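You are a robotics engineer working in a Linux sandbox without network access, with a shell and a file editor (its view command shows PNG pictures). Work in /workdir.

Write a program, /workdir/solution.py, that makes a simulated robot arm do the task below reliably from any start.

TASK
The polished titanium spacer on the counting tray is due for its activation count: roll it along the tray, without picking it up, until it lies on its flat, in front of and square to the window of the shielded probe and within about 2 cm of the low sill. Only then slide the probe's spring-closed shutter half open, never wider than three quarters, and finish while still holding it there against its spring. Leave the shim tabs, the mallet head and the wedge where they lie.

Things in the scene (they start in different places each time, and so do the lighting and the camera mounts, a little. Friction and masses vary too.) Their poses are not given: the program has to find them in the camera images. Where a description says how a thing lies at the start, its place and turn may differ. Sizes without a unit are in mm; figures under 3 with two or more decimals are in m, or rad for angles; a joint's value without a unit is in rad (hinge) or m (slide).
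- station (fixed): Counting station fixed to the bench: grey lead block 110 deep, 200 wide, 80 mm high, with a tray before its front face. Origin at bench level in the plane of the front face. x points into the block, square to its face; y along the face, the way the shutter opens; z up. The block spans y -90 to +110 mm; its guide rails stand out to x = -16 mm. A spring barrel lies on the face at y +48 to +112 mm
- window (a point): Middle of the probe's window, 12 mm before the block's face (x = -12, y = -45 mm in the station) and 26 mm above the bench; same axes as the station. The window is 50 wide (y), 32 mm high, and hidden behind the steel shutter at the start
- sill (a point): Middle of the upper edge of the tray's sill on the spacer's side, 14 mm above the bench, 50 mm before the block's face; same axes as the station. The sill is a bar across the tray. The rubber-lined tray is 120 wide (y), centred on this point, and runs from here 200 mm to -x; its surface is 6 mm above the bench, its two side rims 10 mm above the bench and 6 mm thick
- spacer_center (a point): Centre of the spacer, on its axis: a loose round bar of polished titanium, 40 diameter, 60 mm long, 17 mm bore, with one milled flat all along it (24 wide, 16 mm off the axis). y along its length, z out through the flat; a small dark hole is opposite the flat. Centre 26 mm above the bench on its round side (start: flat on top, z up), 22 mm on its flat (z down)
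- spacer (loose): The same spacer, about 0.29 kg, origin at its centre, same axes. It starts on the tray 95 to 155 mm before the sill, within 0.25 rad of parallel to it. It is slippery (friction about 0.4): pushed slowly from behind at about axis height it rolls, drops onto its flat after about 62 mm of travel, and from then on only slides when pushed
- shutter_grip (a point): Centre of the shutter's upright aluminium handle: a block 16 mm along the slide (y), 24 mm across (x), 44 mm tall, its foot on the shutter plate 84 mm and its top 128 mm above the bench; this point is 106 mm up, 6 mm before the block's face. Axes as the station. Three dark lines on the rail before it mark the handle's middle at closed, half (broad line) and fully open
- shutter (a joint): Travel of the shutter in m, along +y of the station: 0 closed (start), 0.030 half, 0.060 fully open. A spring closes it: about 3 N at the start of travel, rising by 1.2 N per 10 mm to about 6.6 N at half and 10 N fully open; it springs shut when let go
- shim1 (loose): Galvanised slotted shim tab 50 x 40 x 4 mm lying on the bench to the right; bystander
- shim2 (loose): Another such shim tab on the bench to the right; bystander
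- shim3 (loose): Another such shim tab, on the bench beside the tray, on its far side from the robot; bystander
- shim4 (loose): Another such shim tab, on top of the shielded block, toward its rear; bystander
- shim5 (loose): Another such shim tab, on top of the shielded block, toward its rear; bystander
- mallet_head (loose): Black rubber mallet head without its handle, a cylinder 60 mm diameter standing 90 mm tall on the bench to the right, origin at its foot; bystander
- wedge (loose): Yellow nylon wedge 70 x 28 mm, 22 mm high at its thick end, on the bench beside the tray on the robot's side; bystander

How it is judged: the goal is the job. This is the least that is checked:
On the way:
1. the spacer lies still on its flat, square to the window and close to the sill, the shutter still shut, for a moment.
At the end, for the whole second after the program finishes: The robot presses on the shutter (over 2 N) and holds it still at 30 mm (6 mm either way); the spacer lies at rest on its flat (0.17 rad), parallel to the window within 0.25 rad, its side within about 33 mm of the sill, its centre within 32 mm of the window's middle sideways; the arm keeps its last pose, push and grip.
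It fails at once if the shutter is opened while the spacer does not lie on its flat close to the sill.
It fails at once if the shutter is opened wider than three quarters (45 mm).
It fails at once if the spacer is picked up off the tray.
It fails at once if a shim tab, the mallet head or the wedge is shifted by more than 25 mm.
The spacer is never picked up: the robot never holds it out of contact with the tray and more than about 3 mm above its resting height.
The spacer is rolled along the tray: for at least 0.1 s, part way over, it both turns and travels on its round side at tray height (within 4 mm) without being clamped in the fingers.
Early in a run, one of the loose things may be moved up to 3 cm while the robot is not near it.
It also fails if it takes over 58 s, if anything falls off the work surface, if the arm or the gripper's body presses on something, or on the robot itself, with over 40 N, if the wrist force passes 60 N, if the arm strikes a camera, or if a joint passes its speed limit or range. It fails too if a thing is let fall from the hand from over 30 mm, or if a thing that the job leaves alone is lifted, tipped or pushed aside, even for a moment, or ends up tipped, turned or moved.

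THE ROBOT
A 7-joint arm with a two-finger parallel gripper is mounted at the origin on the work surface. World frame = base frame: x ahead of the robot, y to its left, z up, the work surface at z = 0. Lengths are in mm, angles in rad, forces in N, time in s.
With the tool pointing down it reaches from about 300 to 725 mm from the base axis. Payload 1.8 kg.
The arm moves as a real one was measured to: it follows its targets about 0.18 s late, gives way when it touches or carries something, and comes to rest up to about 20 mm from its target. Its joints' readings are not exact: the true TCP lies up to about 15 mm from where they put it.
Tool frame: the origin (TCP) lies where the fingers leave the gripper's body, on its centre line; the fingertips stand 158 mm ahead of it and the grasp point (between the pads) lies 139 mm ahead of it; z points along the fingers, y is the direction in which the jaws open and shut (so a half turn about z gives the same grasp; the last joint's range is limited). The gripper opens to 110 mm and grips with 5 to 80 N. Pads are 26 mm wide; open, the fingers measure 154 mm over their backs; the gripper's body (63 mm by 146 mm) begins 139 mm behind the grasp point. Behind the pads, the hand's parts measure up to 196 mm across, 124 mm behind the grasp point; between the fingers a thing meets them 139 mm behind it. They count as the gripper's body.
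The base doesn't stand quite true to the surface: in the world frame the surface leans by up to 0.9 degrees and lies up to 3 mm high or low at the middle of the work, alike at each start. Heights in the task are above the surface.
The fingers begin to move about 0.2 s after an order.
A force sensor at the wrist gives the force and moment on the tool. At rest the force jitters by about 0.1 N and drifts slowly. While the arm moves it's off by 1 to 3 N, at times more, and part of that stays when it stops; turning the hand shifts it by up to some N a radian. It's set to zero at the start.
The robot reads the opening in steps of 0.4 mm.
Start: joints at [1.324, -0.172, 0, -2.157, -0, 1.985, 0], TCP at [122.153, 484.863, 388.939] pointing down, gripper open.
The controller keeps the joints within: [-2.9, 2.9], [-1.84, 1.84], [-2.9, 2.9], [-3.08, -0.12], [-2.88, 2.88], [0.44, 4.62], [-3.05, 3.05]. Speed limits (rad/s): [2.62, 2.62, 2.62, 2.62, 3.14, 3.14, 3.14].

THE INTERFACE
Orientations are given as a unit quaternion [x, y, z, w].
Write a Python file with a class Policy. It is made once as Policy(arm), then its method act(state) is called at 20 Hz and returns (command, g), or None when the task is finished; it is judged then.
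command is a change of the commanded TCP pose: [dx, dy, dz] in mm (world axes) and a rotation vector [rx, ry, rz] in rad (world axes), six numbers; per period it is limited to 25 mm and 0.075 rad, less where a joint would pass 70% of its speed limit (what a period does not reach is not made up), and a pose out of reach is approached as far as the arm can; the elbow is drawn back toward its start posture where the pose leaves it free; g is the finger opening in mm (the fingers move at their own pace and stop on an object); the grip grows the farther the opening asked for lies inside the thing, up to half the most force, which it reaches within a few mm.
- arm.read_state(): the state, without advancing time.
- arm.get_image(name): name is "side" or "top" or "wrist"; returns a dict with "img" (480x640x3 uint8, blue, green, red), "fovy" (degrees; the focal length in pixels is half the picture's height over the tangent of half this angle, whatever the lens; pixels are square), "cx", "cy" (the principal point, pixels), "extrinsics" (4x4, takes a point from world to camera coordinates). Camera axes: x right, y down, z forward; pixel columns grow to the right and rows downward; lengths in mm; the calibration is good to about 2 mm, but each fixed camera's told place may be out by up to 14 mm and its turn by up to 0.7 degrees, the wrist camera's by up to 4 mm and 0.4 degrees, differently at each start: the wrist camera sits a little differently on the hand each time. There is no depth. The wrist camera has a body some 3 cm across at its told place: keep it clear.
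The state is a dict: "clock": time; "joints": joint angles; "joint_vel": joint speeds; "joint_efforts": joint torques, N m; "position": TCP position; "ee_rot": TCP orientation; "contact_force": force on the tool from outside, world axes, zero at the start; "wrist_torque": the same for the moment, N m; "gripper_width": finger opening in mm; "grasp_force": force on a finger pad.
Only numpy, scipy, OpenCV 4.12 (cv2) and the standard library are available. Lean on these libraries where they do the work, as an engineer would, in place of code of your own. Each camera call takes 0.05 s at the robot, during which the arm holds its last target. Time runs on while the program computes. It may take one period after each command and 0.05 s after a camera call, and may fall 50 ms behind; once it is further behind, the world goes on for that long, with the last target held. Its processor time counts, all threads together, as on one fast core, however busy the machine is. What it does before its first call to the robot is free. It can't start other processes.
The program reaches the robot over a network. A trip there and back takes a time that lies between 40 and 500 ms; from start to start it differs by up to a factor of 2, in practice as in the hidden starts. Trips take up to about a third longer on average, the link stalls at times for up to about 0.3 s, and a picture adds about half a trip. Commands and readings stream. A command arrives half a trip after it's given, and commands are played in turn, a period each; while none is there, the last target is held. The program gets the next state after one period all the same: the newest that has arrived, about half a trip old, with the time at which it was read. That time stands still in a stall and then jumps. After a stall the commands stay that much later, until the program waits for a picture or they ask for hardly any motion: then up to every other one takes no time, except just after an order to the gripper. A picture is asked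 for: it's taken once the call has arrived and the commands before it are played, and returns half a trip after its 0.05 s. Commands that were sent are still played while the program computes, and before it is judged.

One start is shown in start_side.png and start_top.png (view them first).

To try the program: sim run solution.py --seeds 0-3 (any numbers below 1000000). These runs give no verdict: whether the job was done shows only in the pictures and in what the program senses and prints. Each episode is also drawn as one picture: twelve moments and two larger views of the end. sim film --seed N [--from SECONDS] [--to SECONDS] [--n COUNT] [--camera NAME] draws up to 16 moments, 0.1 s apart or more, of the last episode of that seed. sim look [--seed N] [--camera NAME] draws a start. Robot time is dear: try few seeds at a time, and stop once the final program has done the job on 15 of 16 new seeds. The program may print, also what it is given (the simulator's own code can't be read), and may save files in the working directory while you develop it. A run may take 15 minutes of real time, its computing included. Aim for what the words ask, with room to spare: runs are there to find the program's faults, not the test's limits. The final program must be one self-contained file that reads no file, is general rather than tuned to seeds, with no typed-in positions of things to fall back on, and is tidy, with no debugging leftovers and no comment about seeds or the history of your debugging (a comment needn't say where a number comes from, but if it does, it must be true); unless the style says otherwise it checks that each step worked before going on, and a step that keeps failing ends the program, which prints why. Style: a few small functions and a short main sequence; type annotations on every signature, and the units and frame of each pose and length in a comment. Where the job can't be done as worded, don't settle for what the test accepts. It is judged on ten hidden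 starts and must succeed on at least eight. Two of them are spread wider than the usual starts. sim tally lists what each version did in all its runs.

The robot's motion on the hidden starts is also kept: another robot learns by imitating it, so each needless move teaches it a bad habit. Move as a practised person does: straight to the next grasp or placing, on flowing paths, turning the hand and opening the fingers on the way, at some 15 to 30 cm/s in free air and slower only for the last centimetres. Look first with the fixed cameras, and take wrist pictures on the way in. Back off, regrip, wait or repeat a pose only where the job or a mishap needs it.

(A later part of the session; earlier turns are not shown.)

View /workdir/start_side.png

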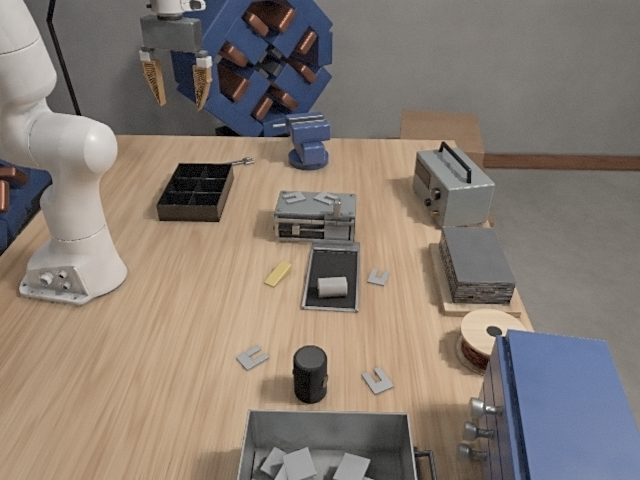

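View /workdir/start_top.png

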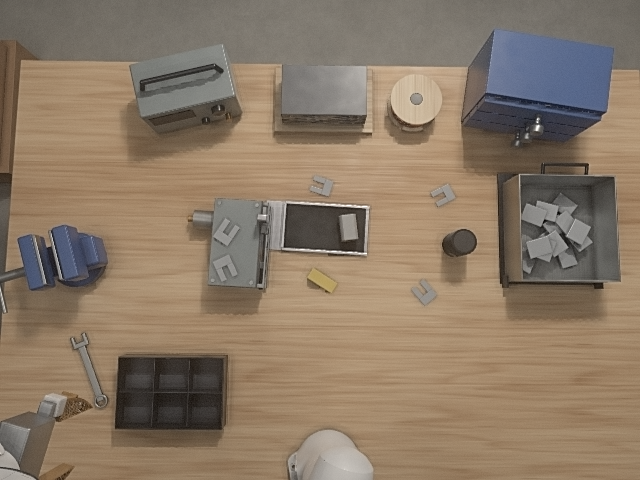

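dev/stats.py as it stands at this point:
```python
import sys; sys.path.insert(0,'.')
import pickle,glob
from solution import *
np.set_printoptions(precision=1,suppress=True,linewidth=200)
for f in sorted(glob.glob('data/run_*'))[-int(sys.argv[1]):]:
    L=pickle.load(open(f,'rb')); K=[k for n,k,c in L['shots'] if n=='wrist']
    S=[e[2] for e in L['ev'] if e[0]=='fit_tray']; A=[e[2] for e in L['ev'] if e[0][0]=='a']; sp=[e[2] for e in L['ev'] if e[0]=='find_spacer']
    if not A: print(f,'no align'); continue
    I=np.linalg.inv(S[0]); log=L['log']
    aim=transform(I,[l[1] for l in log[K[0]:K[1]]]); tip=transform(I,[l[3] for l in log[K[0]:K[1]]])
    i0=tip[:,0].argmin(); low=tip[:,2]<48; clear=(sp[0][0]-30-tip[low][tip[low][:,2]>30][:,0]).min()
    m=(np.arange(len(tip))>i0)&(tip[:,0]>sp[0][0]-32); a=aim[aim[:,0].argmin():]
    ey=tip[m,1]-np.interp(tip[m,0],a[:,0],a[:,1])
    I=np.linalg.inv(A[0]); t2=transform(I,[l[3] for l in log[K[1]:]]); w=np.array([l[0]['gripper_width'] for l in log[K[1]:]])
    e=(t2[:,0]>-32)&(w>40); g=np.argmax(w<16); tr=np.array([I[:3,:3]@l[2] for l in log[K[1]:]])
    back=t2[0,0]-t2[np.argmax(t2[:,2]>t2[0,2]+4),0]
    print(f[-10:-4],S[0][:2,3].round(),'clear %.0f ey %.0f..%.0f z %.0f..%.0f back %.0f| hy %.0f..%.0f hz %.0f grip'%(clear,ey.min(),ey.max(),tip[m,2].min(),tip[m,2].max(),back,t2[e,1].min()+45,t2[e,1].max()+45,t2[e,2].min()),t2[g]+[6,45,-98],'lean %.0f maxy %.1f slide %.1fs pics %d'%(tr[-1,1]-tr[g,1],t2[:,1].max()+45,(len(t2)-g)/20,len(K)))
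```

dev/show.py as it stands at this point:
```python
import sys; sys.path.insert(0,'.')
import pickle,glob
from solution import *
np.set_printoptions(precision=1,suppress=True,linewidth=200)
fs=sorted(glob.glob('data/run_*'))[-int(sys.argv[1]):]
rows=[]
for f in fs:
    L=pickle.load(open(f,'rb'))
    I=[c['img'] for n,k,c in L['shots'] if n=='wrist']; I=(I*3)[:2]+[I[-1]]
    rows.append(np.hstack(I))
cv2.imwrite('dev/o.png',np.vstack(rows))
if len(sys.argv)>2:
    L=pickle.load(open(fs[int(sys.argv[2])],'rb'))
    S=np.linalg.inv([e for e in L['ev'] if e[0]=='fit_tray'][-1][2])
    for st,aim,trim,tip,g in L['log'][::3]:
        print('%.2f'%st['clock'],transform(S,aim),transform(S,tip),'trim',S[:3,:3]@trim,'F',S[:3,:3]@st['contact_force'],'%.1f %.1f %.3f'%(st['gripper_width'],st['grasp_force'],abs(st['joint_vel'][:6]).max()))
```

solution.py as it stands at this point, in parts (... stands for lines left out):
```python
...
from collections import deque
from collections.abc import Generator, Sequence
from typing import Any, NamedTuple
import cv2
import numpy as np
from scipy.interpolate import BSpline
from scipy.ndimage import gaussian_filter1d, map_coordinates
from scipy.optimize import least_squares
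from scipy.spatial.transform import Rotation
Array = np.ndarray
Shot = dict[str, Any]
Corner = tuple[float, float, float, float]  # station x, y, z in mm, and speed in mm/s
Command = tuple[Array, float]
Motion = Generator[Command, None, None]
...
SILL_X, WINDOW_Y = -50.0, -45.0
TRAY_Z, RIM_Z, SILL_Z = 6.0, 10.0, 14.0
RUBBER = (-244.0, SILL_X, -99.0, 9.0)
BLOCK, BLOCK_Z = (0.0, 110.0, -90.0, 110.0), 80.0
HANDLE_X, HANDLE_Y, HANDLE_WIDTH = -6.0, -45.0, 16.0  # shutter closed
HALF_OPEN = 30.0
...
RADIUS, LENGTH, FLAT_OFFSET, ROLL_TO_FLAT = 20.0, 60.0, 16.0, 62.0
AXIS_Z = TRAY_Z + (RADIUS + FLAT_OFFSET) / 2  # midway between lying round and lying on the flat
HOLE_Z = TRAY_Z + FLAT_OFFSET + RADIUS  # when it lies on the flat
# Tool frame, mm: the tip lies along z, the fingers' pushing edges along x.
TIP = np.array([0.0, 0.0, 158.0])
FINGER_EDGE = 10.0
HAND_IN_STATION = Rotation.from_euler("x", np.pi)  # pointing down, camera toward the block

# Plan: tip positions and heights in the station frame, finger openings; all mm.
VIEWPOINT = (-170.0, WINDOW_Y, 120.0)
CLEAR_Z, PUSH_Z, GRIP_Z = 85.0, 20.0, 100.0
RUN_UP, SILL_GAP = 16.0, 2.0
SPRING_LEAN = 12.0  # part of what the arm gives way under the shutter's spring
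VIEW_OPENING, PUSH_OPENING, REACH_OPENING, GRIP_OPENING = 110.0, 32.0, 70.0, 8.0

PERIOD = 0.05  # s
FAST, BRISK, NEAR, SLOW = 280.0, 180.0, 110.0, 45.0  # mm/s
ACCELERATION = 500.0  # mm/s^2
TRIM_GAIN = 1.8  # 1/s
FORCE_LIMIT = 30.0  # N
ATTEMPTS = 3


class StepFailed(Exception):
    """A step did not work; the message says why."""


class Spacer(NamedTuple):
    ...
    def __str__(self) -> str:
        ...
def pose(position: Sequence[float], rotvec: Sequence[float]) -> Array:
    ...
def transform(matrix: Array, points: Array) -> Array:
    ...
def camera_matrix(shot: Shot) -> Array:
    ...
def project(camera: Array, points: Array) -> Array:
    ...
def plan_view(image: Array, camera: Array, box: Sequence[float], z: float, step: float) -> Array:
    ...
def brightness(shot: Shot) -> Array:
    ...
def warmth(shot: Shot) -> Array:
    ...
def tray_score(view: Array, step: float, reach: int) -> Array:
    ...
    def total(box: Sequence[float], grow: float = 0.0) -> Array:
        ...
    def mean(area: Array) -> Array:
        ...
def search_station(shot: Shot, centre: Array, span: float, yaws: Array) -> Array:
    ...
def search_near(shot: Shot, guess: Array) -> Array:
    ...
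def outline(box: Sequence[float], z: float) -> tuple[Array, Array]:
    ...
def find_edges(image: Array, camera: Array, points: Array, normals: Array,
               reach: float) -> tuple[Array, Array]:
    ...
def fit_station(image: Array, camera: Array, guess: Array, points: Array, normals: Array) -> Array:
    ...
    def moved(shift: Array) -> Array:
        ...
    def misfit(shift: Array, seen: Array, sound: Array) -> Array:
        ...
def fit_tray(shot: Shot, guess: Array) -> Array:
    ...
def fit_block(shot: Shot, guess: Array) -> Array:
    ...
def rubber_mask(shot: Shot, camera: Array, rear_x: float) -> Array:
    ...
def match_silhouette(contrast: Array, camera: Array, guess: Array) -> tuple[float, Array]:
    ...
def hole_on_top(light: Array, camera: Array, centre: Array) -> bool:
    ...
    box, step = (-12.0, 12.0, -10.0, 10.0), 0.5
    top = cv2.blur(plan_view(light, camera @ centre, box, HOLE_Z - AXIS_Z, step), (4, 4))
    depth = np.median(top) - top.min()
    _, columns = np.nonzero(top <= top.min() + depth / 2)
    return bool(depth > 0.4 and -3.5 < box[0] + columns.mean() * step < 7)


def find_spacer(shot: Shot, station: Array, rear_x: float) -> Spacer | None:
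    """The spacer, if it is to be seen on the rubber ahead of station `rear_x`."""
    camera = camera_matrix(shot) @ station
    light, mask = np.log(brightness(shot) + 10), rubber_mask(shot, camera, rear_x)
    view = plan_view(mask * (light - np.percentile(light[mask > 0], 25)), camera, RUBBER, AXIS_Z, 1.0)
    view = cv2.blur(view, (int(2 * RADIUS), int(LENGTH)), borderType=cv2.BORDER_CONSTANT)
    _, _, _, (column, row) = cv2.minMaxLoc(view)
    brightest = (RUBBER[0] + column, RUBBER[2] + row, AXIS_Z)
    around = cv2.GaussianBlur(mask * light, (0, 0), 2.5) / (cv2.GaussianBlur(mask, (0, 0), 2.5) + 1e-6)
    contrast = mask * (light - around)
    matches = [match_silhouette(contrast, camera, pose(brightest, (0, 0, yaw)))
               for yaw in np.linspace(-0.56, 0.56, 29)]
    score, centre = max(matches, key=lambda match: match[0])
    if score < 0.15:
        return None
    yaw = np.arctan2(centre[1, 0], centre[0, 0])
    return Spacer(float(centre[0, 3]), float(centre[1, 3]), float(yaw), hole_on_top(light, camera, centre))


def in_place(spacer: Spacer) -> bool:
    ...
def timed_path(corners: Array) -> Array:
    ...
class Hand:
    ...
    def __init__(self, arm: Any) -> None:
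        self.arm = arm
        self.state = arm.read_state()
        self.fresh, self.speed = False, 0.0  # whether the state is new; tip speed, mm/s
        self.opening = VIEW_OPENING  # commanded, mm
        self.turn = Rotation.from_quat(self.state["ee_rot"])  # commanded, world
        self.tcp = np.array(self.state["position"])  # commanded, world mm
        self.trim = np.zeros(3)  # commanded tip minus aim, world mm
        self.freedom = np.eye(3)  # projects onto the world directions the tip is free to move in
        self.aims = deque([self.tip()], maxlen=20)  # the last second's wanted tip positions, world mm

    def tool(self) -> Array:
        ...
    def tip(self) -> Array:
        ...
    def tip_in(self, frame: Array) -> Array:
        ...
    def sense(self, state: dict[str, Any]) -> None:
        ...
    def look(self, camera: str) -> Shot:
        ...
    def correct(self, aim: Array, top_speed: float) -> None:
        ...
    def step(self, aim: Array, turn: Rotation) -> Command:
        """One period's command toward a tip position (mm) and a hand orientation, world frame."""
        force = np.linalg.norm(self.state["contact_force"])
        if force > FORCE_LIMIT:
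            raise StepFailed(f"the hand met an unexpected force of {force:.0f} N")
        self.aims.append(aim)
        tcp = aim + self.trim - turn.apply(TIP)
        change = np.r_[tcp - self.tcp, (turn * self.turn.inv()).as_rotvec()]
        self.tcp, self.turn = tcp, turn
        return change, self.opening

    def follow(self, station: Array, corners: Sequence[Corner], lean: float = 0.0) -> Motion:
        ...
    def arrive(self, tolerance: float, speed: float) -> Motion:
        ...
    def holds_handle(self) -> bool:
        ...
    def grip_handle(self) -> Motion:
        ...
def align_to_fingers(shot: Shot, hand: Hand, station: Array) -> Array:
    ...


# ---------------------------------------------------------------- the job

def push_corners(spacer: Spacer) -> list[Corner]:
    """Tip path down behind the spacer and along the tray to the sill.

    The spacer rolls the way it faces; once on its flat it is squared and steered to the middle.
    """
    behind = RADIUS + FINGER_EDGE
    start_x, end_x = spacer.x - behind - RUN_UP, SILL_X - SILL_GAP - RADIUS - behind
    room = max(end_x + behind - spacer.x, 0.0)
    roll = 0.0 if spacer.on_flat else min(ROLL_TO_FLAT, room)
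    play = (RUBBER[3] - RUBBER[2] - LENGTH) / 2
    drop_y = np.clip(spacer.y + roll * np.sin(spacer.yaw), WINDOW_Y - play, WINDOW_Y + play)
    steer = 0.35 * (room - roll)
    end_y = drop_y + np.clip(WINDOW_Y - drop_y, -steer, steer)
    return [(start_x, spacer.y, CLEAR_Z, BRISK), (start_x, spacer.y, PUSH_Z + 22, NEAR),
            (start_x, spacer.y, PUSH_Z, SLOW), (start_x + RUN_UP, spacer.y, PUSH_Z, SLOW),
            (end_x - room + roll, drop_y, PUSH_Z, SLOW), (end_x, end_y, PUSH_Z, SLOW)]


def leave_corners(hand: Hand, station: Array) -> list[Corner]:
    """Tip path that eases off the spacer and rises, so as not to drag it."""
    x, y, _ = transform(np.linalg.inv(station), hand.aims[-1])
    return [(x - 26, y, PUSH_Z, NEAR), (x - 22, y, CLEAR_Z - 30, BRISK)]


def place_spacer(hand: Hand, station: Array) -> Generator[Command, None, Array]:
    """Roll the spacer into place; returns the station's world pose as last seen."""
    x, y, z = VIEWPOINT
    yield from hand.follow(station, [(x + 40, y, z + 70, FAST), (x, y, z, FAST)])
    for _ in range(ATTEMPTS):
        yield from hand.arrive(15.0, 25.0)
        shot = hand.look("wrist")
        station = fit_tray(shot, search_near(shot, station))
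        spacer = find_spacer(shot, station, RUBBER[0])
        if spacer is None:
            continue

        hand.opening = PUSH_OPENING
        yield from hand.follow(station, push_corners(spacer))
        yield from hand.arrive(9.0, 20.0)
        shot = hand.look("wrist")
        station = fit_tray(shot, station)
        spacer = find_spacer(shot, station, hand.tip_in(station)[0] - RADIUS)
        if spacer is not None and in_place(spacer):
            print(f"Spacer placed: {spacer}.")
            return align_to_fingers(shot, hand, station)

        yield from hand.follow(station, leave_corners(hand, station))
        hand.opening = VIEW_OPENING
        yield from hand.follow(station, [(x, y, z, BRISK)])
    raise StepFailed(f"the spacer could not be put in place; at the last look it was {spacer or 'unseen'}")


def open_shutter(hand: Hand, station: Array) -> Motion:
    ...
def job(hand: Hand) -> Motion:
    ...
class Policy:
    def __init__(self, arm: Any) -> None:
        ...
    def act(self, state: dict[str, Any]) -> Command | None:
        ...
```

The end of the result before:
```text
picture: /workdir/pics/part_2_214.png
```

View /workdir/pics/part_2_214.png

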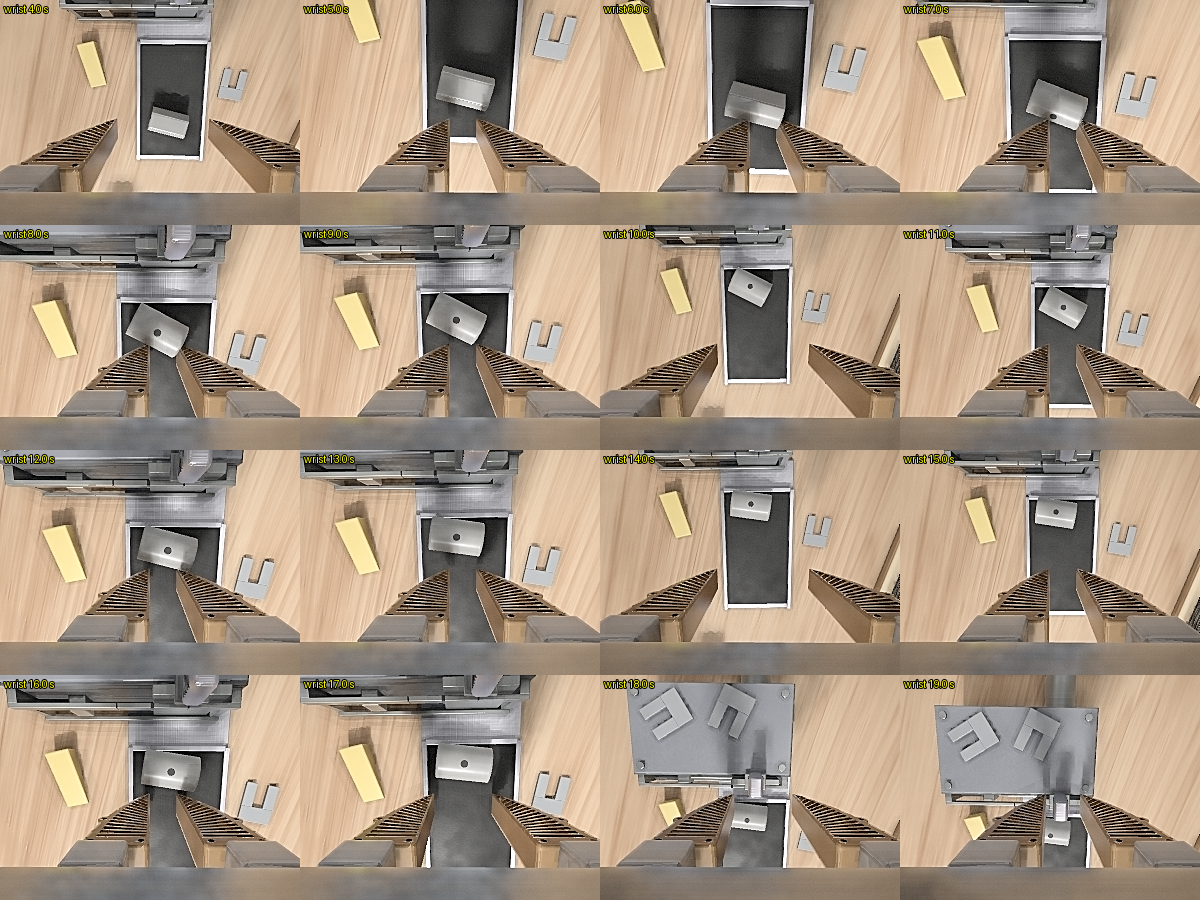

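```bash
cd /workdir; cat solution.py dev/tail.py > dev/dbg.py; sim run dev/dbg.py --seeds 214 | grep -e ran -e spacer -e fit_ -e align; python3 dev/show.py 1 0 | sed -n '22,54p'
cat > dev/lat.py <<'E'
import sys; sys.path.insert(0,'.')
import pickle,glob
from solution import *
np.set_printoptions(precision=0,suppress=True,linewidth=200)
for f in sorted(glob.glob('data/run_*'))[-int(sys.argv[1]):]:
    L=pickle.load(open(f,'rb')); K=[k for n,k,c in L['shots'] if n=='wrist']
    S=[e[2] for e in L['ev'] if e[0]=='fit_tray'][0]; sp=[e[2] for e in L['ev'] if e[0]=='find_spacer'][0]
    I=np.linalg.inv(S); log=L['log'][K[0]:K[1]]
    aim=transform(I,[l[1] for l in log]); tip=transform(I,[l[3] for l in log]); tr=np.array([I[:3,:3]@l[2] for l in log])
    i0=tip[:,0].argmin(); a=aim[aim[:,0].argmin():]; xs=sp[0]-30+np.array([-10,0,15,30,45,60,75])
    ey=np.interp(xs,tip[i0:,0],tip[i0:,1])-np.interp(xs,a[:,0],a[:,1])
    print(f[-10:-4],S[:2,3],'yaw %.2f psi %5.2f'%(np.arctan2(S[1,0],S[0,0]),sp[2]),'ey',ey,'trim',np.interp(xs,tip[i0:,0],tr[i0:,1]))
E
python3 dev/lat.py 18
```

```text
seed 214: ran (22.43 s, 0.57 s of it while the program computed)
        fit_tray [536.5  79.6   2.4] [ 1.846  0.    -0.   ] tip [-161.3   21.8  113.2]
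    t=3.6 spacer gap 108.3 y 6.1 yaw -0.240 flat False
        fit_tray [535.7  82.5   5.1] [ 1.849  0.    -0.   ] tip [-108.7    4.4   16.8]
    t=8.0 spacer gap 9.1 y 11.6 yaw -0.480 flat True
        fit_tray [536.9  79.1   2.3] [ 1.845  0.    -0.   ] tip [-163.5   -0.5  120.6]
    t=10.0 spacer gap 9.7 y 11.5 yaw -0.480 flat True
        fit_tray [535.8  82.4   5.1] [ 1.849  0.    -0.   ] tip [-106.6   13.2   18.4]
    t=12.1 spacer gap 2.0 y 10.5 yaw -0.160 flat True
        fit_tray [536.8  79.3   2.5] [ 1.844  0.    -0.   ] tip [-166.8   -0.7  118.1]
    t=14.1 spacer gap 1.9 y 10.3 yaw -0.160 flat True
        fit_tray [535.8  82.4   5.2] [ 1.849  0.    -0.   ] tip [-105.4   16.1   16.2]
    t=16.2 spacer gap 1.5 y 10.0 yaw -0.120 flat True
        align_to_fingers [534.8  82.1   5.2] [ 1.849  0.    -0.   ] tip [-105.3   15.1   16.1]
        fit_block [537.   82.9   0.6] [ 1.847  0.    -0.   ] tip [ -4.9  31.3 102.5]
        align_to_fingers [535.2  82.4   0.6] [ 1.847  0.    -0.   ] tip [ -4.9  29.4 102.5]
3.48 [-165.7  -32.8  114.8] [-164.2  -20.1  116.3] trim [-0.1  0.3  0.2] F [-2.6  1.1 -0.3] 110.0 0.0 0.262
3.62 [-166.8  -32.8  114.3] [-164.1  -22.9  110.5] trim [-0.2 -0.4  0.6] F [-1.9  0.4 -0.2] 110.0 0.0 0.220
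3.97 [-174.5  -33.6  110.1] [-164.4  -24.4  111.3] trim [-0.6 -2.6  1.6] F [-2.   0.3  0.2] 110.0 0.0 0.041
4.12 [-192.1  -35.2   99.5] [-165.4  -25.1  111.8] trim [-0.8 -4.7  2.4] F [-1.2  0.6  0. ] 100.9 0.0 0.179
4.27 [-213.   -37.1   83.9] [-172.1  -25.9  111.2] trim [-0.6 -6.7  2.9] F [-0.4  0.6  1. ] 45.4 0.0 0.289
4.42 [-226.8  -38.3   64.3] [-188.5  -28.3  104.6] trim [-0.6 -6.7  2.9] F [-2.   1.  -0.2] 32.5 0.0 0.377
4.57 [-227.2  -38.3   44.4] [-210.2  -30.6   90.1] trim [-0.6 -6.7  2.9] F [-2.   0.7  0.6] 32.1 0.0 0.375
4.72 [-227.2  -38.3   29.6] [-225.4  -31.9   68.6] trim [-0.6 -6.7  2.9] F [-3.2  1.   1.6] 32.1 0.0 0.335
4.87 [-225.2  -38.4   20.1] [-227.6  -32.9   46.1] trim [-0.6 -6.7  2.9] F [-1.6 -0.  -0.4] 32.1 0.0 0.255
5.02 [-219.   -38.4   17.2] [-225.3  -34.8   29.6] trim [-0.6 -6.7  2.9] F [-1.3  0.  -0.2] 32.1 0.0 0.178
5.17 [-212.3  -39.1   17.2] [-222.7  -36.3   20.4] trim [-1.1 -7.4  2.7] F [-2.5  0.9 -0.5] 32.1 0.0 0.146
5.32 [-205.6  -40.2   17.2] [-217.8  -38.6   18. ] trim [-1.  -7.6  2.4] F [-2.3  0.4  0.3] 32.1 0.0 0.123
5.47 [-199.   -41.5   17.2] [-211.8  -41.9   17.1] trim [-1.1 -7.   2.4] F [-2.4 -0.2 -0. ] 32.1 0.0 0.129
5.62 [-192.4  -43.    17.2] [-204.4  -45.3   16.3] trim [-0.8 -6.   2.6] F [-2.5  0.6  0.3] 32.1 0.0 0.119
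5.77 [-185.9  -44.5   17.2] [-197.3  -47.9   15.4] trim [-0.7 -4.5  3. ] F [-2.3  0.3  0.6] 32.1 0.1 0.116
5.92 [-179.3  -46.1   17.2] [-191.4  -50.3   14.5] trim [-0.4 -2.7  3.6] F [-1.9  0.6  0.3] 32.1 0.1 0.108
6.07 [-172.7  -47.4   17.2] [-185.9  -51.4   14.1] trim [ 0.  -0.9  4.5] F [-2.2 -0.3  0. ] 32.1 0.4 0.096
6.17 [-166.   -48.3   17.2] [-182.   -52.2   14.8] trim [0.2 0.9 5.2] F [-3.1  0.3  0.3] 32.1 0.8 0.092
6.37 [-159.3  -49.    17.2] [-175.4  -53.6   17.6] trim [0.4 2.  5.2] F [-3.4 -1.   0.9] 32.1 1.3 0.062
6.52 [-152.5  -49.3   17.2] [-171.9  -54.2   19.4] trim [0.7 3.8 4.8] F [-4.2 -1.   0.8] 32.1 1.6 0.058
6.67 [-145.8  -49.3   17.2] [-168.2  -54.6   20.4] trim [0.9 5.6 4. ] F [-4.7 -0.7  1.3] 32.1 1.9 0.074
6.82 [-139.   -49.1   17.2] [-162.5  -54.7   21.1] trim [1.1 7.2 3. ] F [-4.8 -1.5  2.4] 32.1 2.0 0.083
6.97 [-132.3  -48.6   17.2] [-155.2  -54.5   21.1] trim [1.2 8.7 2. ] F [-4.7 -1.8  1.6] 32.1 2.0 0.092
7.12 [-125.6  -48.    17.2] [-146.5  -53.4   20.1] trim [1.3 9.9 1.1] F [-3.2 -1.2  1. ] 32.1 1.0 0.103
7.27 [-118.9  -47.1   17.2] [-137.   -49.7   17.1] trim [ 1.2 10.4  0.8] F [-4.3 -1.7  1.1] 32.1 1.7 0.104
7.42 [-112.2  -46.1   17.2] [-133.5  -48.1   16.7] trim [ 1.2 10.3  1. ] F [-4.8 -1.1  1.9] 32.1 1.8 0.084
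7.57 [-106.1  -45.    17.2] [-128.3  -45.8   16.7] trim [1.3 9.8 1.2] F [-5.3 -0.7  2.1] 32.1 1.9 0.085
7.72 [-104.9  -44.8   17.2] [-121.7  -43.7   16.7] trim [1.4 9.2 1.3] F [-4.7 -0.8  1.5] 32.1 1.9 0.075
7.87 [-104.9  -44.8   17.2] [-114.9  -41.9   16.7] trim [1.4 9.2 1.3] F [-4.7 -0.2  2.3] 32.1 1.9 0.067
8.02 [-104.9  -44.8   17.2] [-109.9  -40.8   16.7] trim [1.4 9.2 1.3] F [-4.1  0.1  1.7] 32.1 1.8 0.034
8.49 [-110.4  -44.8   18.3] [-108.6  -40.5   16.7] trim [1.6 8.  1.4] F [-4.7 -0.1  1.9] 32.1 1.8 0.004
8.64 [-123.1  -44.8   27.5] [-108.7  -40.4   16.7] trim [2.  6.8 1.7] F [-3.7 -0.2  1.6] 32.1 1.5 0.026
8.79 [-127.5  -44.8   45.5] [-110.5  -40.1   16.9] trim [2.  5.6 2. ] F [-1.3  0.3 -0.3] 32.1 0.3 0.067
509353 [426. 178.] yaw 1.76 psi -0.04 ey [-1. -4. -5. -3. -1. -0. -0.] trim [-7. -6. -3. -1.  0.  1.  1.]
715169 [561. 117.] yaw 1.28 psi -0.14 ey [ 2.  2.  1.  0. -1. -0. -2.] trim [ -8.  -9. -10. -10. -10. -10.  -9.]
182706 [466. 125.] yaw 1.34 psi -0.24 ey [-2. -1.  2.  1.  0.  1. -0.] trim [-6. -6. -6. -7. -7. -7. -8.]
149092 [538. 153.] yaw 1.76 psi  0.19 ey [-2. -5. -5. -2. -0.  1.  2.] trim [-5. -4. -0.  2.  3.  2.  1.]
981433 [606. 179.] yaw 1.40 psi -0.24 ey [-1. -0.  3.  3.  1. -1. -2.] trim [-5. -5. -6. -8. -9. -9. -7.]
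174261 [504.  30.] yaw 1.46 psi  0.16 ey [ 2. -2. -8. -6. -2.  1.  3.] trim [-8. -8. -5.  1.  3.  3.  1.]
108483 [538. 168.] yaw 1.25 psi -0.11 ey [-0.  1.  2.  1.  0.  0. -1.] trim [-5. -5. -7. -8. -8. -8. -8.]
468767 [488.  54.] yaw 1.82 psi  0.05 ey [ 1. -4. -8. -3. -0.  1.  1.] trim [-7. -6. -2.  2.  3.  3.  2.]
180512 [488.  54.] yaw 1.82 psi  0.12 ey [ 1. -5. -7. -3. -0.  1.  1.] trim [-7. -6. -1.  2.  3.  3.  2.]
719923 [484.  72.] yaw 1.47 psi  0.04 ey [ 2. -1. -4. -7. -5. -1.  1.] trim [-7. -7. -6. -2.  2.  3.  3.]
487222 [432.  57.] yaw 1.27 psi  0.04 ey [-2. -2. -3. -2. -1.  1.  4.] trim [-6. -5. -3. -2. -1. -1. -2.]
012018 [436. 283.] yaw 1.25 psi  0.00 ey [ 6.  6.  0. -1. -1. -1. -1.] trim [-3. -6. -7. -7. -6. -5. -4.]
508492 [519.  75.] yaw 1.58 psi  0.24 ey [ 2. -2. -8. -5. -1.  1.  2.] trim [-7. -7. -4.  1.  3.  3.  1.]
597397 [441.  90.] yaw 1.28 psi -0.20 ey [-1. -0.  2.  3.  1.  0. -1.] trim [-6. -5. -6. -7. -8. -9. -8.]
631357 [556.  -5.] yaw 1.68 psi  0.16 ey [  2.  -5. -10.  -6.  -1.   3.   4.] trim [-7. -6. -1.  4.  6.  6.  3.]
729328 [592.  72.] yaw 1.29 psi -0.16 ey [-1. -1.  2.  2.  1.  0. -2.] trim [-5. -5. -5. -7. -8. -8. -7.]
982286 [561.  29.] yaw 1.63 psi -0.08 ey [ 1. -3. -6. -4. -1.  1.  0.] trim [-5. -5. -1.  2.  3.  3.  3.]
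595628 [480. 115.] yaw 1.85 psi -0.24 ey [ 1. -3. -6. -7. -6. -5. -0.] trim [-8. -7. -4.  1.  6.  9. 10.]
```

```bash
cd /workdir; cp solution.py dev/v12.py; python3 - <<'E'
s=open('solution.py').read()
def R(a,b):
    global s
    assert a in s,a
    s=s.replace(a,b)
R("TRIM_GAIN = 1.8  # 1/s\n","TRIM_GAIN = 1.8  # 1/s\nSTICTION = 5.0  # mm the tip stays behind its command when reaching out or drawing in\n")
R('''        self.freedom = np.eye(3)''','''        self.lead = 0.0  # extra command away from the base, against joint friction, mm
        self.freedom = np.eye(3)''')
R("# commanded tip minus aim, world mm","# learnt offset of the command from the aim, world mm")
R('''        self.aims.append(aim)
        tcp = aim + self.trim - turn.apply(TIP)
''','''        outward = np.r_[aim[:2] / np.linalg.norm(aim[:2]), 0]
        reaching = (aim - self.aims[-1]) @ (outward - (0, 0, 0.5))  # lowering turns the shoulder alike
        self.lead = np.clip(self.lead + 3 * reaching, -STICTION, STICTION)
        self.aims.append(aim)
        tcp = aim + self.trim + self.lead * outward - turn.apply(TIP)
''')
R("SPRING_LEAN = 12.0","SPRING_LEAN = 10.0")
R("110.0, 32.0, 70.0","110.0, 30.0, 70.0")
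R('''The spacer rolls the way it faces; once on its flat it is squared and steered to the middle.
''','''The spacer rolls the way it faces, the hand behind the middle of its rear side so that no
    finger slips off its end. Once on its flat it is squared and steered toward the window.
''')
R('''    return [(start_x, spacer.y, CLEAR_Z, BRISK), (start_x, spacer.y, PUSH_Z + 22, NEAR),
            (start_x, spacer.y, PUSH_Z, SLOW), (start_x + RUN_UP, spacer.y, PUSH_Z, SLOW),
            (end_x - room + roll, drop_y, PUSH_Z, SLOW), (end_x, end_y, PUSH_Z, SLOW)]''','''    skew = RADIUS * np.sin(spacer.yaw)
    start_y = spacer.y - skew
    return [(start_x, start_y, CLEAR_Z, BRISK), (start_x, start_y, PUSH_Z + 22, NEAR),
            (start_x, start_y, PUSH_Z, SLOW), (start_x + RUN_UP, start_y, PUSH_Z, SLOW),
            (end_x - room + roll, drop_y - skew / 2, PUSH_Z, SLOW), (end_x, end_y, PUSH_Z, SLOW)]''')
open('solution.py','w').write(s)
E
cat solution.py dev/tail.py > dev/dbg.py; sim run dev/dbg.py --seeds 214,22,12,208,101,13 | grep -e ran -e Spacer -e Shutter -e Stop; python3 dev/lat.py 6; python3 dev/stats.py 6
```

```text
seed 214: ran (14.04 s, 0.33 s of it while the program computed)
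    Spacer placed: on its flat, 5 mm from the sill, 0 mm off the window's middle, turned 0.00 rad.
    Shutter held open by 30.1 mm.
seed 22: ran (15.0 s, 0.33 s of it while the program computed)
    Spacer placed: on its flat, 12 mm from the sill, 10 mm off the window's middle, turned 0.00 rad.
    Shutter held open by 30.6 mm.
seed 12: ran (13.87 s, 0.33 s of it while the program computed)
    Spacer placed: on its flat, 5 mm from the sill, -6 mm off the window's middle, turned 0.00 rad.
    Shutter held open by 29.1 mm.
seed 208: ran (18.08 s, 0.44 s of it while the program computed)
    Spacer placed: on its flat, 8 mm from the sill, 17 mm off the window's middle, turned 0.00 rad.
    Shutter held open by 29.8 mm.
seed 101: ran (15.38 s, 0.34 s of it while the program computed)
    Spacer placed: on its flat, 14 mm from the sill, 2 mm off the window's middle, turned 0.04 rad.
    Shutter held open by 30.8 mm.
seed 13: ran (14.92 s, 0.33 s of it while the program computed)
    Spacer placed: on its flat, 12 mm from the sill, 1 mm off the window's middle, turned 0.00 rad.
    Shutter held open by 30.5 mm.
602484 [467. 125.] yaw 1.34 psi -0.20 ey [-2. -2.  1.  3.  1.  0. -2.] trim [-1. -1. -1. -2. -3. -3. -3.]
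777776 [480. 115.] yaw 1.85 psi -0.24 ey [ 0. -0.  0. -0.  0. -0. -2.] trim [-4. -4. -4. -4. -4. -4. -2.]
304532 [556.  -5.] yaw 1.68 psi  0.16 ey [ 0. -1. -1. -1.  0.  1.  2.] trim [-3. -2. -2. -1. -1. -1. -3.]
276397 [512. 266.] yaw 1.59 psi  0.24 ey [-3. -3. -3.  1.  4.  5. -1.] trim [-1. -0.  1.  2. -0. -3. -5.]
552309 [561.  29.] yaw 1.63 psi -0.08 ey [-0.  1.  1.  1.  0.  0. -0.] trim [-1. -1. -2. -2. -2. -2. -2.]
551188 [607. 179.] yaw 1.40 psi -0.24 ey [-1. -0.  4.  2. -0. -2. -4.] trim [-1. -0. -1. -3. -4. -3.  0.]
602484 [467. 125.] clear 15 ey -2..3 z 19..22 back 17| hy -3..-3 hz 98 grip [ 3.3 -1.4  0.5] lean 13 maxy 29.2 slide 1.8s pics 3
777776 [480. 115.] clear 16 ey -2..1 z 16..21 back 17| hy -5..-2 hz 99 grip [ 2.3 -1.6  2.3] lean 13 maxy 29.0 slide 1.8s pics 3
304532 [556.  -5.] clear 14 ey -1..2 z 16..22 back 8| hy -7..-2 hz 97 grip [ 0.3 -1.9  2.3] lean 15 maxy 29.0 slide 1.9s pics 3
276397 [512. 266.] clear 17 ey -3..6 z 16..25 back 19| hy -4..-3 hz 99 grip [1.8 0.7 0.7] lean 18 maxy 30.8 slide 2.6s pics 5
552309 [561.  29.] clear 16 ey -1..1 z 17..23 back 8| hy -5..-3 hz 98 grip [ 8.9 -3.1  0.5] lean 14 maxy 29.0 slide 1.9s pics 3
551188 [607. 179.] clear 16 ey -4..4 z 19..23 back 12| hy -1..2 hz 99 grip [ 2.  -1.1  2.1] lean 14 maxy 29.0 slide 1.9s pics 3
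```

```bash
cd /workdir; python3 - <<'E'
import pickle,glob
L=pickle.load(open(glob.glob('data/run_*276397.pkl')[0],'rb')); print([e[2] for e in L['ev'] if e[0]=='find_spacer'])
E
python3 dev/show.py 6 3 | sed -n '24,52p'; sim film --seed 208 --from 4 --to 8.5 --n 16 --camera wrist
```

View /workdir/pics/part_3_208.png

```text
[(-150.00457949424438, -39.04257323901652, 0.23999999999999996, False), (-72.94728198380484, -27.646135408531382, 0.07999999999999996, False), (-81.0154628533261, -27.733740653229766, 0.07999999999999996, True), (-77.97944304297025, -27.54406779243091, 0.0, True)]
3.97 [-198.1  -44.6   61.3] [-176.   -35.1  103.1] trim [ 0.6 -2.4  1.7] F [ 0.6 -0.   0.9] 35.2 0.0 0.256
4.12 [-198.1  -44.6   42.1] [-191.1  -41.9   89.1] trim [ 0.6 -2.4  1.7] F [-0.4  0.7  1.7] 30.2 0.0 0.285
4.27 [-198.1  -44.6   28. ] [-201.8  -46.9   67. ] trim [ 0.6 -2.4  1.7] F [-0.9 -0.7  0.3] 29.9 0.0 0.316
4.42 [-195.4  -44.6   19.2] [-202.4  -48.    44.3] trim [ 0.6 -2.4  1.7] F [ 0.   0.1 -1.9] 29.9 0.0 0.252
4.57 [-189.   -44.6   17.2] [-199.4  -47.7   27.8] trim [ 0.6 -2.4  1.7] F [-0.6  0.  -0.5] 29.9 0.0 0.155
4.72 [-182.3  -43.7   17.2] [-196.   -47.6   19.3] trim [ 0.8 -1.6  1.7] F [-0.3 -0.3 -0.4] 29.9 0.0 0.126
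4.87 [-175.7  -42.4   17.2] [-189.8  -47.1   17.3] trim [ 1.  -0.8  1.7] F [-0.5 -0.3  0.3] 29.9 0.0 0.111
5.02 [-169.1  -40.9   17.2] [-182.4  -46.6   16.8] trim [ 1.1 -0.1  1.8] F [ 0.1 -0.4 -0.2] 29.9 0.0 0.100
5.17 [-162.5  -39.2   17.2] [-174.4  -45.3   16. ] trim [0.9 0.6 2. ] F [ 0.3 -1.  -0.3] 29.9 0.0 0.106
5.32 [-156.   -37.5   17.2] [-166.5  -43.4   14.6] trim [0.8 1.5 2.6] F [ 0.2 -0.7 -0.3] 29.9 0.0 0.089
5.47 [-149.5  -35.8   17.2] [-159.6  -40.1   13.3] trim [0.6 2.  3.5] F [-0.2 -0.6 -0.1] 29.9 0.1 0.090
5.62 [-143.   -34.1   17.2] [-153.4  -36.3   13.5] trim [0.5 2.1 4.6] F [-0.3 -0.8  0.9] 29.9 0.3 0.085
5.77 [-136.4  -32.6   17.2] [-147.2  -32.4   14.9] trim [0.4 1.5 5.4] F [ 0.2 -0.5 -0.4] 29.9 0.2 0.083
5.92 [-129.7  -31.4   17.2] [-140.8  -29.4   16.6] trim [0.4 0.5 5.7] F [-1.1 -0.3  0.2] 29.9 0.1 0.082
6.07 [-123.   -30.5   17.2] [-134.   -27.9   17.8] trim [ 0.4 -0.7  5.7] F [-0.7 -0.9  0.6] 29.9 0.0 0.084
6.22 [-116.3  -30.1   17.2] [-127.1  -26.3   17.7] trim [ 0.3 -1.9  5.5] F [-0.1 -0.8  0.7] 29.9 0.0 0.082
6.37 [-109.6  -30.2   17.2] [-121.8  -24.9   17.5] trim [ 0.4 -3.4  5.4] F [-1.5 -0.1  0. ] 29.9 0.9 0.058
6.52 [-104.3  -30.9   17.2] [-117.8  -25.3   18.4] trim [ 0.4 -4.8  5.2] F [-1.8  1.  -0.2] 29.9 0.8 0.056
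6.67 [-104.   -31.    17.2] [-111.8  -28.4   20.9] trim [ 0.4 -5.1  5.1] F [-2.1  0.7  0.5] 29.9 1.1 0.067
6.82 [-104.   -31.    17.2] [-107.3  -31.6   22.5] trim [ 0.4 -5.1  5.1] F [-1.5  0.1  0.9] 29.9 0.9 0.053
7.15 [-106.5  -30.9   17.6] [-104.2  -34.2   22.2] trim [ 0.4 -4.6  4.2] F [-1.  -0.4  0.6] 29.9 0.5 0.014
7.30 [-118.3  -30.9   22.8] [-104.2  -34.2   22. ] trim [ 0.2 -3.7  2.9] F [-0.8 -0.6  0.5] 29.9 0.4 0.013
7.45 [-126.2  -30.8   40. ] [-106.6  -34.1   21.5] trim [ 0.1 -2.8  1.7] F [ 0.1 -0.1  0.2] 29.9 0.1 0.059
7.60 [-126.3  -30.8   52.6] [-116.1  -34.2   20.8] trim [ 0.2 -2.   1.3] F [-0.3  0.2 -0.9] 29.9 0.0 0.122
7.75 [-126.4  -30.9   55.3] [-124.   -37.8   30.1] trim [ 0.3 -1.1  1.5] F [-0.6 -1.6 -0.9] 29.9 0.0 0.188
7.90 [-131.6  -32.5   62.9] [-124.6  -38.    44.8] trim [ 0.3 -1.1  1.5] F [ 0.7 -1.5 -0. ] 29.9 0.0 0.181
8.05 [-142.9  -36.    79.8] [-122.9  -37.1   53.8] trim [-0.5  0.7  1.7] F [0.2 0.1 0.7] 36.7 0.0 0.083
8.20 [-157.4  -40.5  101.1] [-127.4  -36.1   59.4] trim [-1.2  2.1  1.6] F [-0.  -0.4 -0.8] 92.6 0.0 0.139
8.35 [-166.8  -43.4  115. ] [-139.7  -35.2   71.3] trim [-1.2  2.4  1.6] F [-0.3  0.1 -1.3] 109.2 0.0 0.290
picture: /workdir/pics/part_3_208.png
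```

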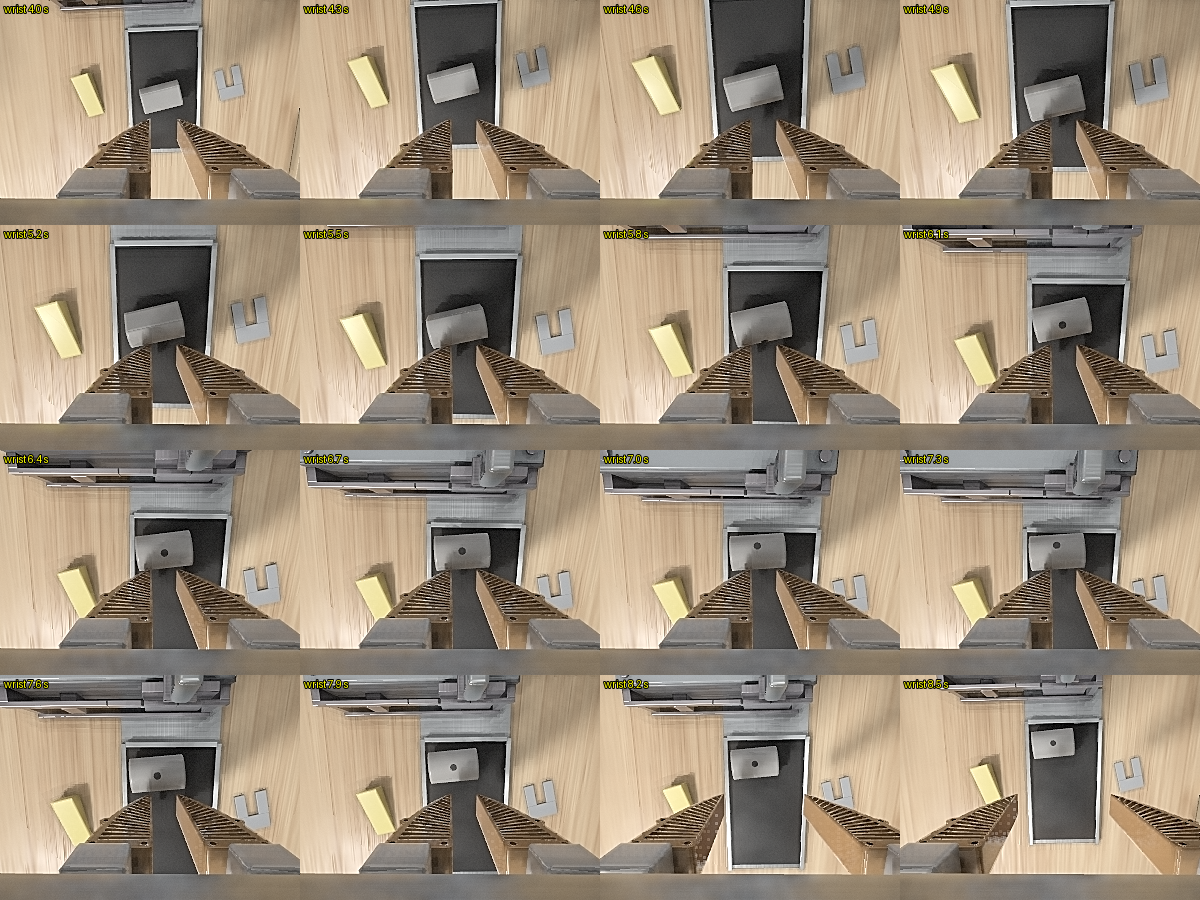

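```bash
cd /workdir; python3 - <<'E'
s=open('solution.py').read()
def R(a,b):
    global s
    assert a in s,a
    s=s.replace(a,b)
R('''        outward = np.r_[aim[:2] / np.linalg.norm(aim[:2]), 0]
        reaching = (aim - self.aims[-1]) @ (outward - (0, 0, 0.5))  # lowering turns the shoulder alike
        self.lead = np.clip(self.lead + 3 * reaching, -STICTION, STICTION)
''','''        outward = np.r_[aim[:2] / np.linalg.norm(aim[:2]), -0.5]  # where leaning forward takes the tip
        self.lead = np.clip(self.lead + 3 * (aim - self.aims[-1]) @ outward, -STICTION, STICTION)
''')
R("self.trim = np.zeros(3)  #","self.trim = np.array([0.0, 0.0, SAG])  #")
R("STICTION = 5.0","SAG = 2.5  # mm more that the tip hangs below its command over the tray than at the start\nSTICTION = 5.0")
R("CLEAR_Z, PUSH_Z, GRIP_Z = 85.0, 20.0, 100.0","CLEAR_Z, ROLL_Z, SLIDE_Z, GRIP_Z = 85.0, 22.0, 17.0, 100.0")
R("(x - 26, y, PUSH_Z, NEAR)","(x - 26, y, SLIDE_Z, NEAR)")
R("(end_x, end_y, PUSH_Z, SLOW)","(end_x, end_y, SLIDE_Z, SLOW)")
R("PUSH_Z","ROLL_Z")
R("steered toward the window.\n","steered toward the window,\n    the fingers sinking a little so that their friction keeps it from tipping.\n")
open('solution.py','w').write(s)
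E
awk 'length>110' solution.py; cat solution.py dev/tail.py > dev/dbg.py; sim run dev/dbg.py --seeds 208,16,8,13,9,18 | grep -e ran -e Spacer -e Shutter -e Stop; python3 dev/lat.py 6; python3 dev/stats.py 6; python3 dev/t5.py 6
```

```text
seed 208: ran (13.28 s, 0.33 s of it while the program computed)
    Spacer placed: on its flat, 7 mm from the sill, 18 mm off the window's middle, turned 0.00 rad.
    Shutter held open by 28.3 mm.
seed 16: ran (13.93 s, 0.33 s of it while the program computed)
    Spacer placed: on its flat, 12 mm from the sill, 0 mm off the window's middle, turned 0.04 rad.
    Shutter held open by 29.4 mm.
seed 8: ran (15.82 s, 0.27 s of it while the program computed)
    Spacer placed: on its flat, 13 mm from the sill, -6 mm off the window's middle, turned 0.00 rad.
    Shutter held open by 31.6 mm.
seed 13: ran (18.62 s, 0.33 s of it while the program computed)
    Spacer placed: on its flat, 7 mm from the sill, -1 mm off the window's middle, turned 0.00 rad.
    Shutter held open by 32.0 mm.
seed 9: ran (13.85 s, 0.29 s of it while the program computed)
    Spacer placed: on its flat, 9 mm from the sill, 15 mm off the window's middle, turned 0.04 rad.
    Shutter held open by 29.3 mm.
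seed 18: ran (13.12 s, 0.34 s of it while the program computed)
    Spacer placed: on its flat, 11 mm from the sill, 3 mm off the window's middle, turned 0.00 rad.
    Shutter held open by 31.7 mm.
989043 [512. 266.] yaw 1.59 psi  0.20 ey [-3. -3. -3. -2.  0.  1.  5.] trim [-1. -0.  1.  3.  3.  3.  2.]
057698 [504.  30.] yaw 1.46 psi  0.16 ey [ 1. -1. -1. -0.  0.  1.  2.] trim [-4. -4. -3. -3. -2. -3. -4.]
740030 [426. 178.] yaw 1.76 psi -0.04 ey [-2. -1.  2.  3.  2.  1. -1.] trim [-2. -1. -1. -3. -5. -5. -5.]
908506 [607. 179.] yaw 1.40 psi -0.24 ey [-1. -0.  4.  2. -0. -2. -4.] trim [-0. -0. -1. -3. -3. -2.  0.]
232339 [538. 153.] yaw 1.76 psi  0.20 ey [-2.  0.  2.  1.  1.  1.  1.] trim [-0.  0. -1. -2. -2. -3. -4.]
378574 [432.  57.] yaw 1.27 psi  0.04 ey [-2. -2. -3. -2. -1.  1.  3.] trim [-1. -0.  1.  3.  3.  3.  3.]
989043 [512. 266.] clear 18 ey -3..5 z 20..23 back 15| hy -5..-4 hz 97 grip [2.4 0.9 0.1] lean 15 maxy 29.3 slide 2.3s pics 3
057698 [504.  30.] clear 16 ey -1..3 z 19..24 back 12| hy -5..-2 hz 97 grip [ 3.6 -0.3 -1.8] lean 14 maxy 29.2 slide 1.9s pics 3
740030 [426. 178.] clear 16 ey -1..3 z 20..25 back 10| hy -6..-2 hz 92 grip [ 1.2 -1.2  2.3] lean -9 maxy 35.5 slide 3.4s pics 3
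908506 [607. 179.] clear 16 ey -4..4 z 18..25 back 6| hy -5..4 hz 94 grip [ 2.3  0.8 -0.7] lean 4 maxy 31.5 slide 3.3s pics 3
232339 [538. 153.] clear 17 ey -0..2 z 19..25 back 11| hy -4..-1 hz 99 grip [0.9 0.1 0.5] lean 17 maxy 29.4 slide 2.1s pics 3
378574 [432.  57.] clear 16 ey -3..2 z 21..22 back 14| hy -4..-3 hz 97 grip [-1.6 -1.5 -0.2] lean 11 maxy 30.9 slide 1.2s pics 3
989043 | [-150.8  -39.    20.     0. ] c 0.81 depth 0.01 0.09s | [-77.5 -26.6   0.    1. ] c 0.59 depth 0.87 off 0.0 push 32.3 | top [-150.4  -40.2]
057698 | [-168.7  -54.4   16.     0. ] c 0.49 depth 0.02 0.09s | [-82.5 -45.    4.    1. ] c 0.29 depth 0.58 off 0.0 push 28.9 | top [-169.6  -55.7]
740030 | [-154.  -47.   -4.    0.] c 1.13 depth 0.03 0.09s | [-82.5 -50.6   0.    1. ] c 0.90 depth 1.15 off -0.1 push 28.7 | top [-154.6  -46.7]
908506 | [-202.1  -35.5  -24.     0. ] c 0.72 depth 0.03 0.10s | [-77.  -45.6   0.    1. ] c 0.52 depth 0.73 off 0.1 push 29.8 | top [-200.   -36.7]
232339 | [-163.5  -36.5   20.     0. ] c 0.62 depth 0.04 0.09s | [-79.  -29.5   4.    1. ] c 0.40 depth 0.68 off -0.3 push 31.5 | top [-160.1  -37.1]
378574 | [-148.   -43.8    4.     0. ] c 1.07 depth 0.09 0.09s | [-81.  -42.1   0.    1. ] c 0.92 depth 1.05 off -0.1 push 28.6 | top [-147.1  -44.4]
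```

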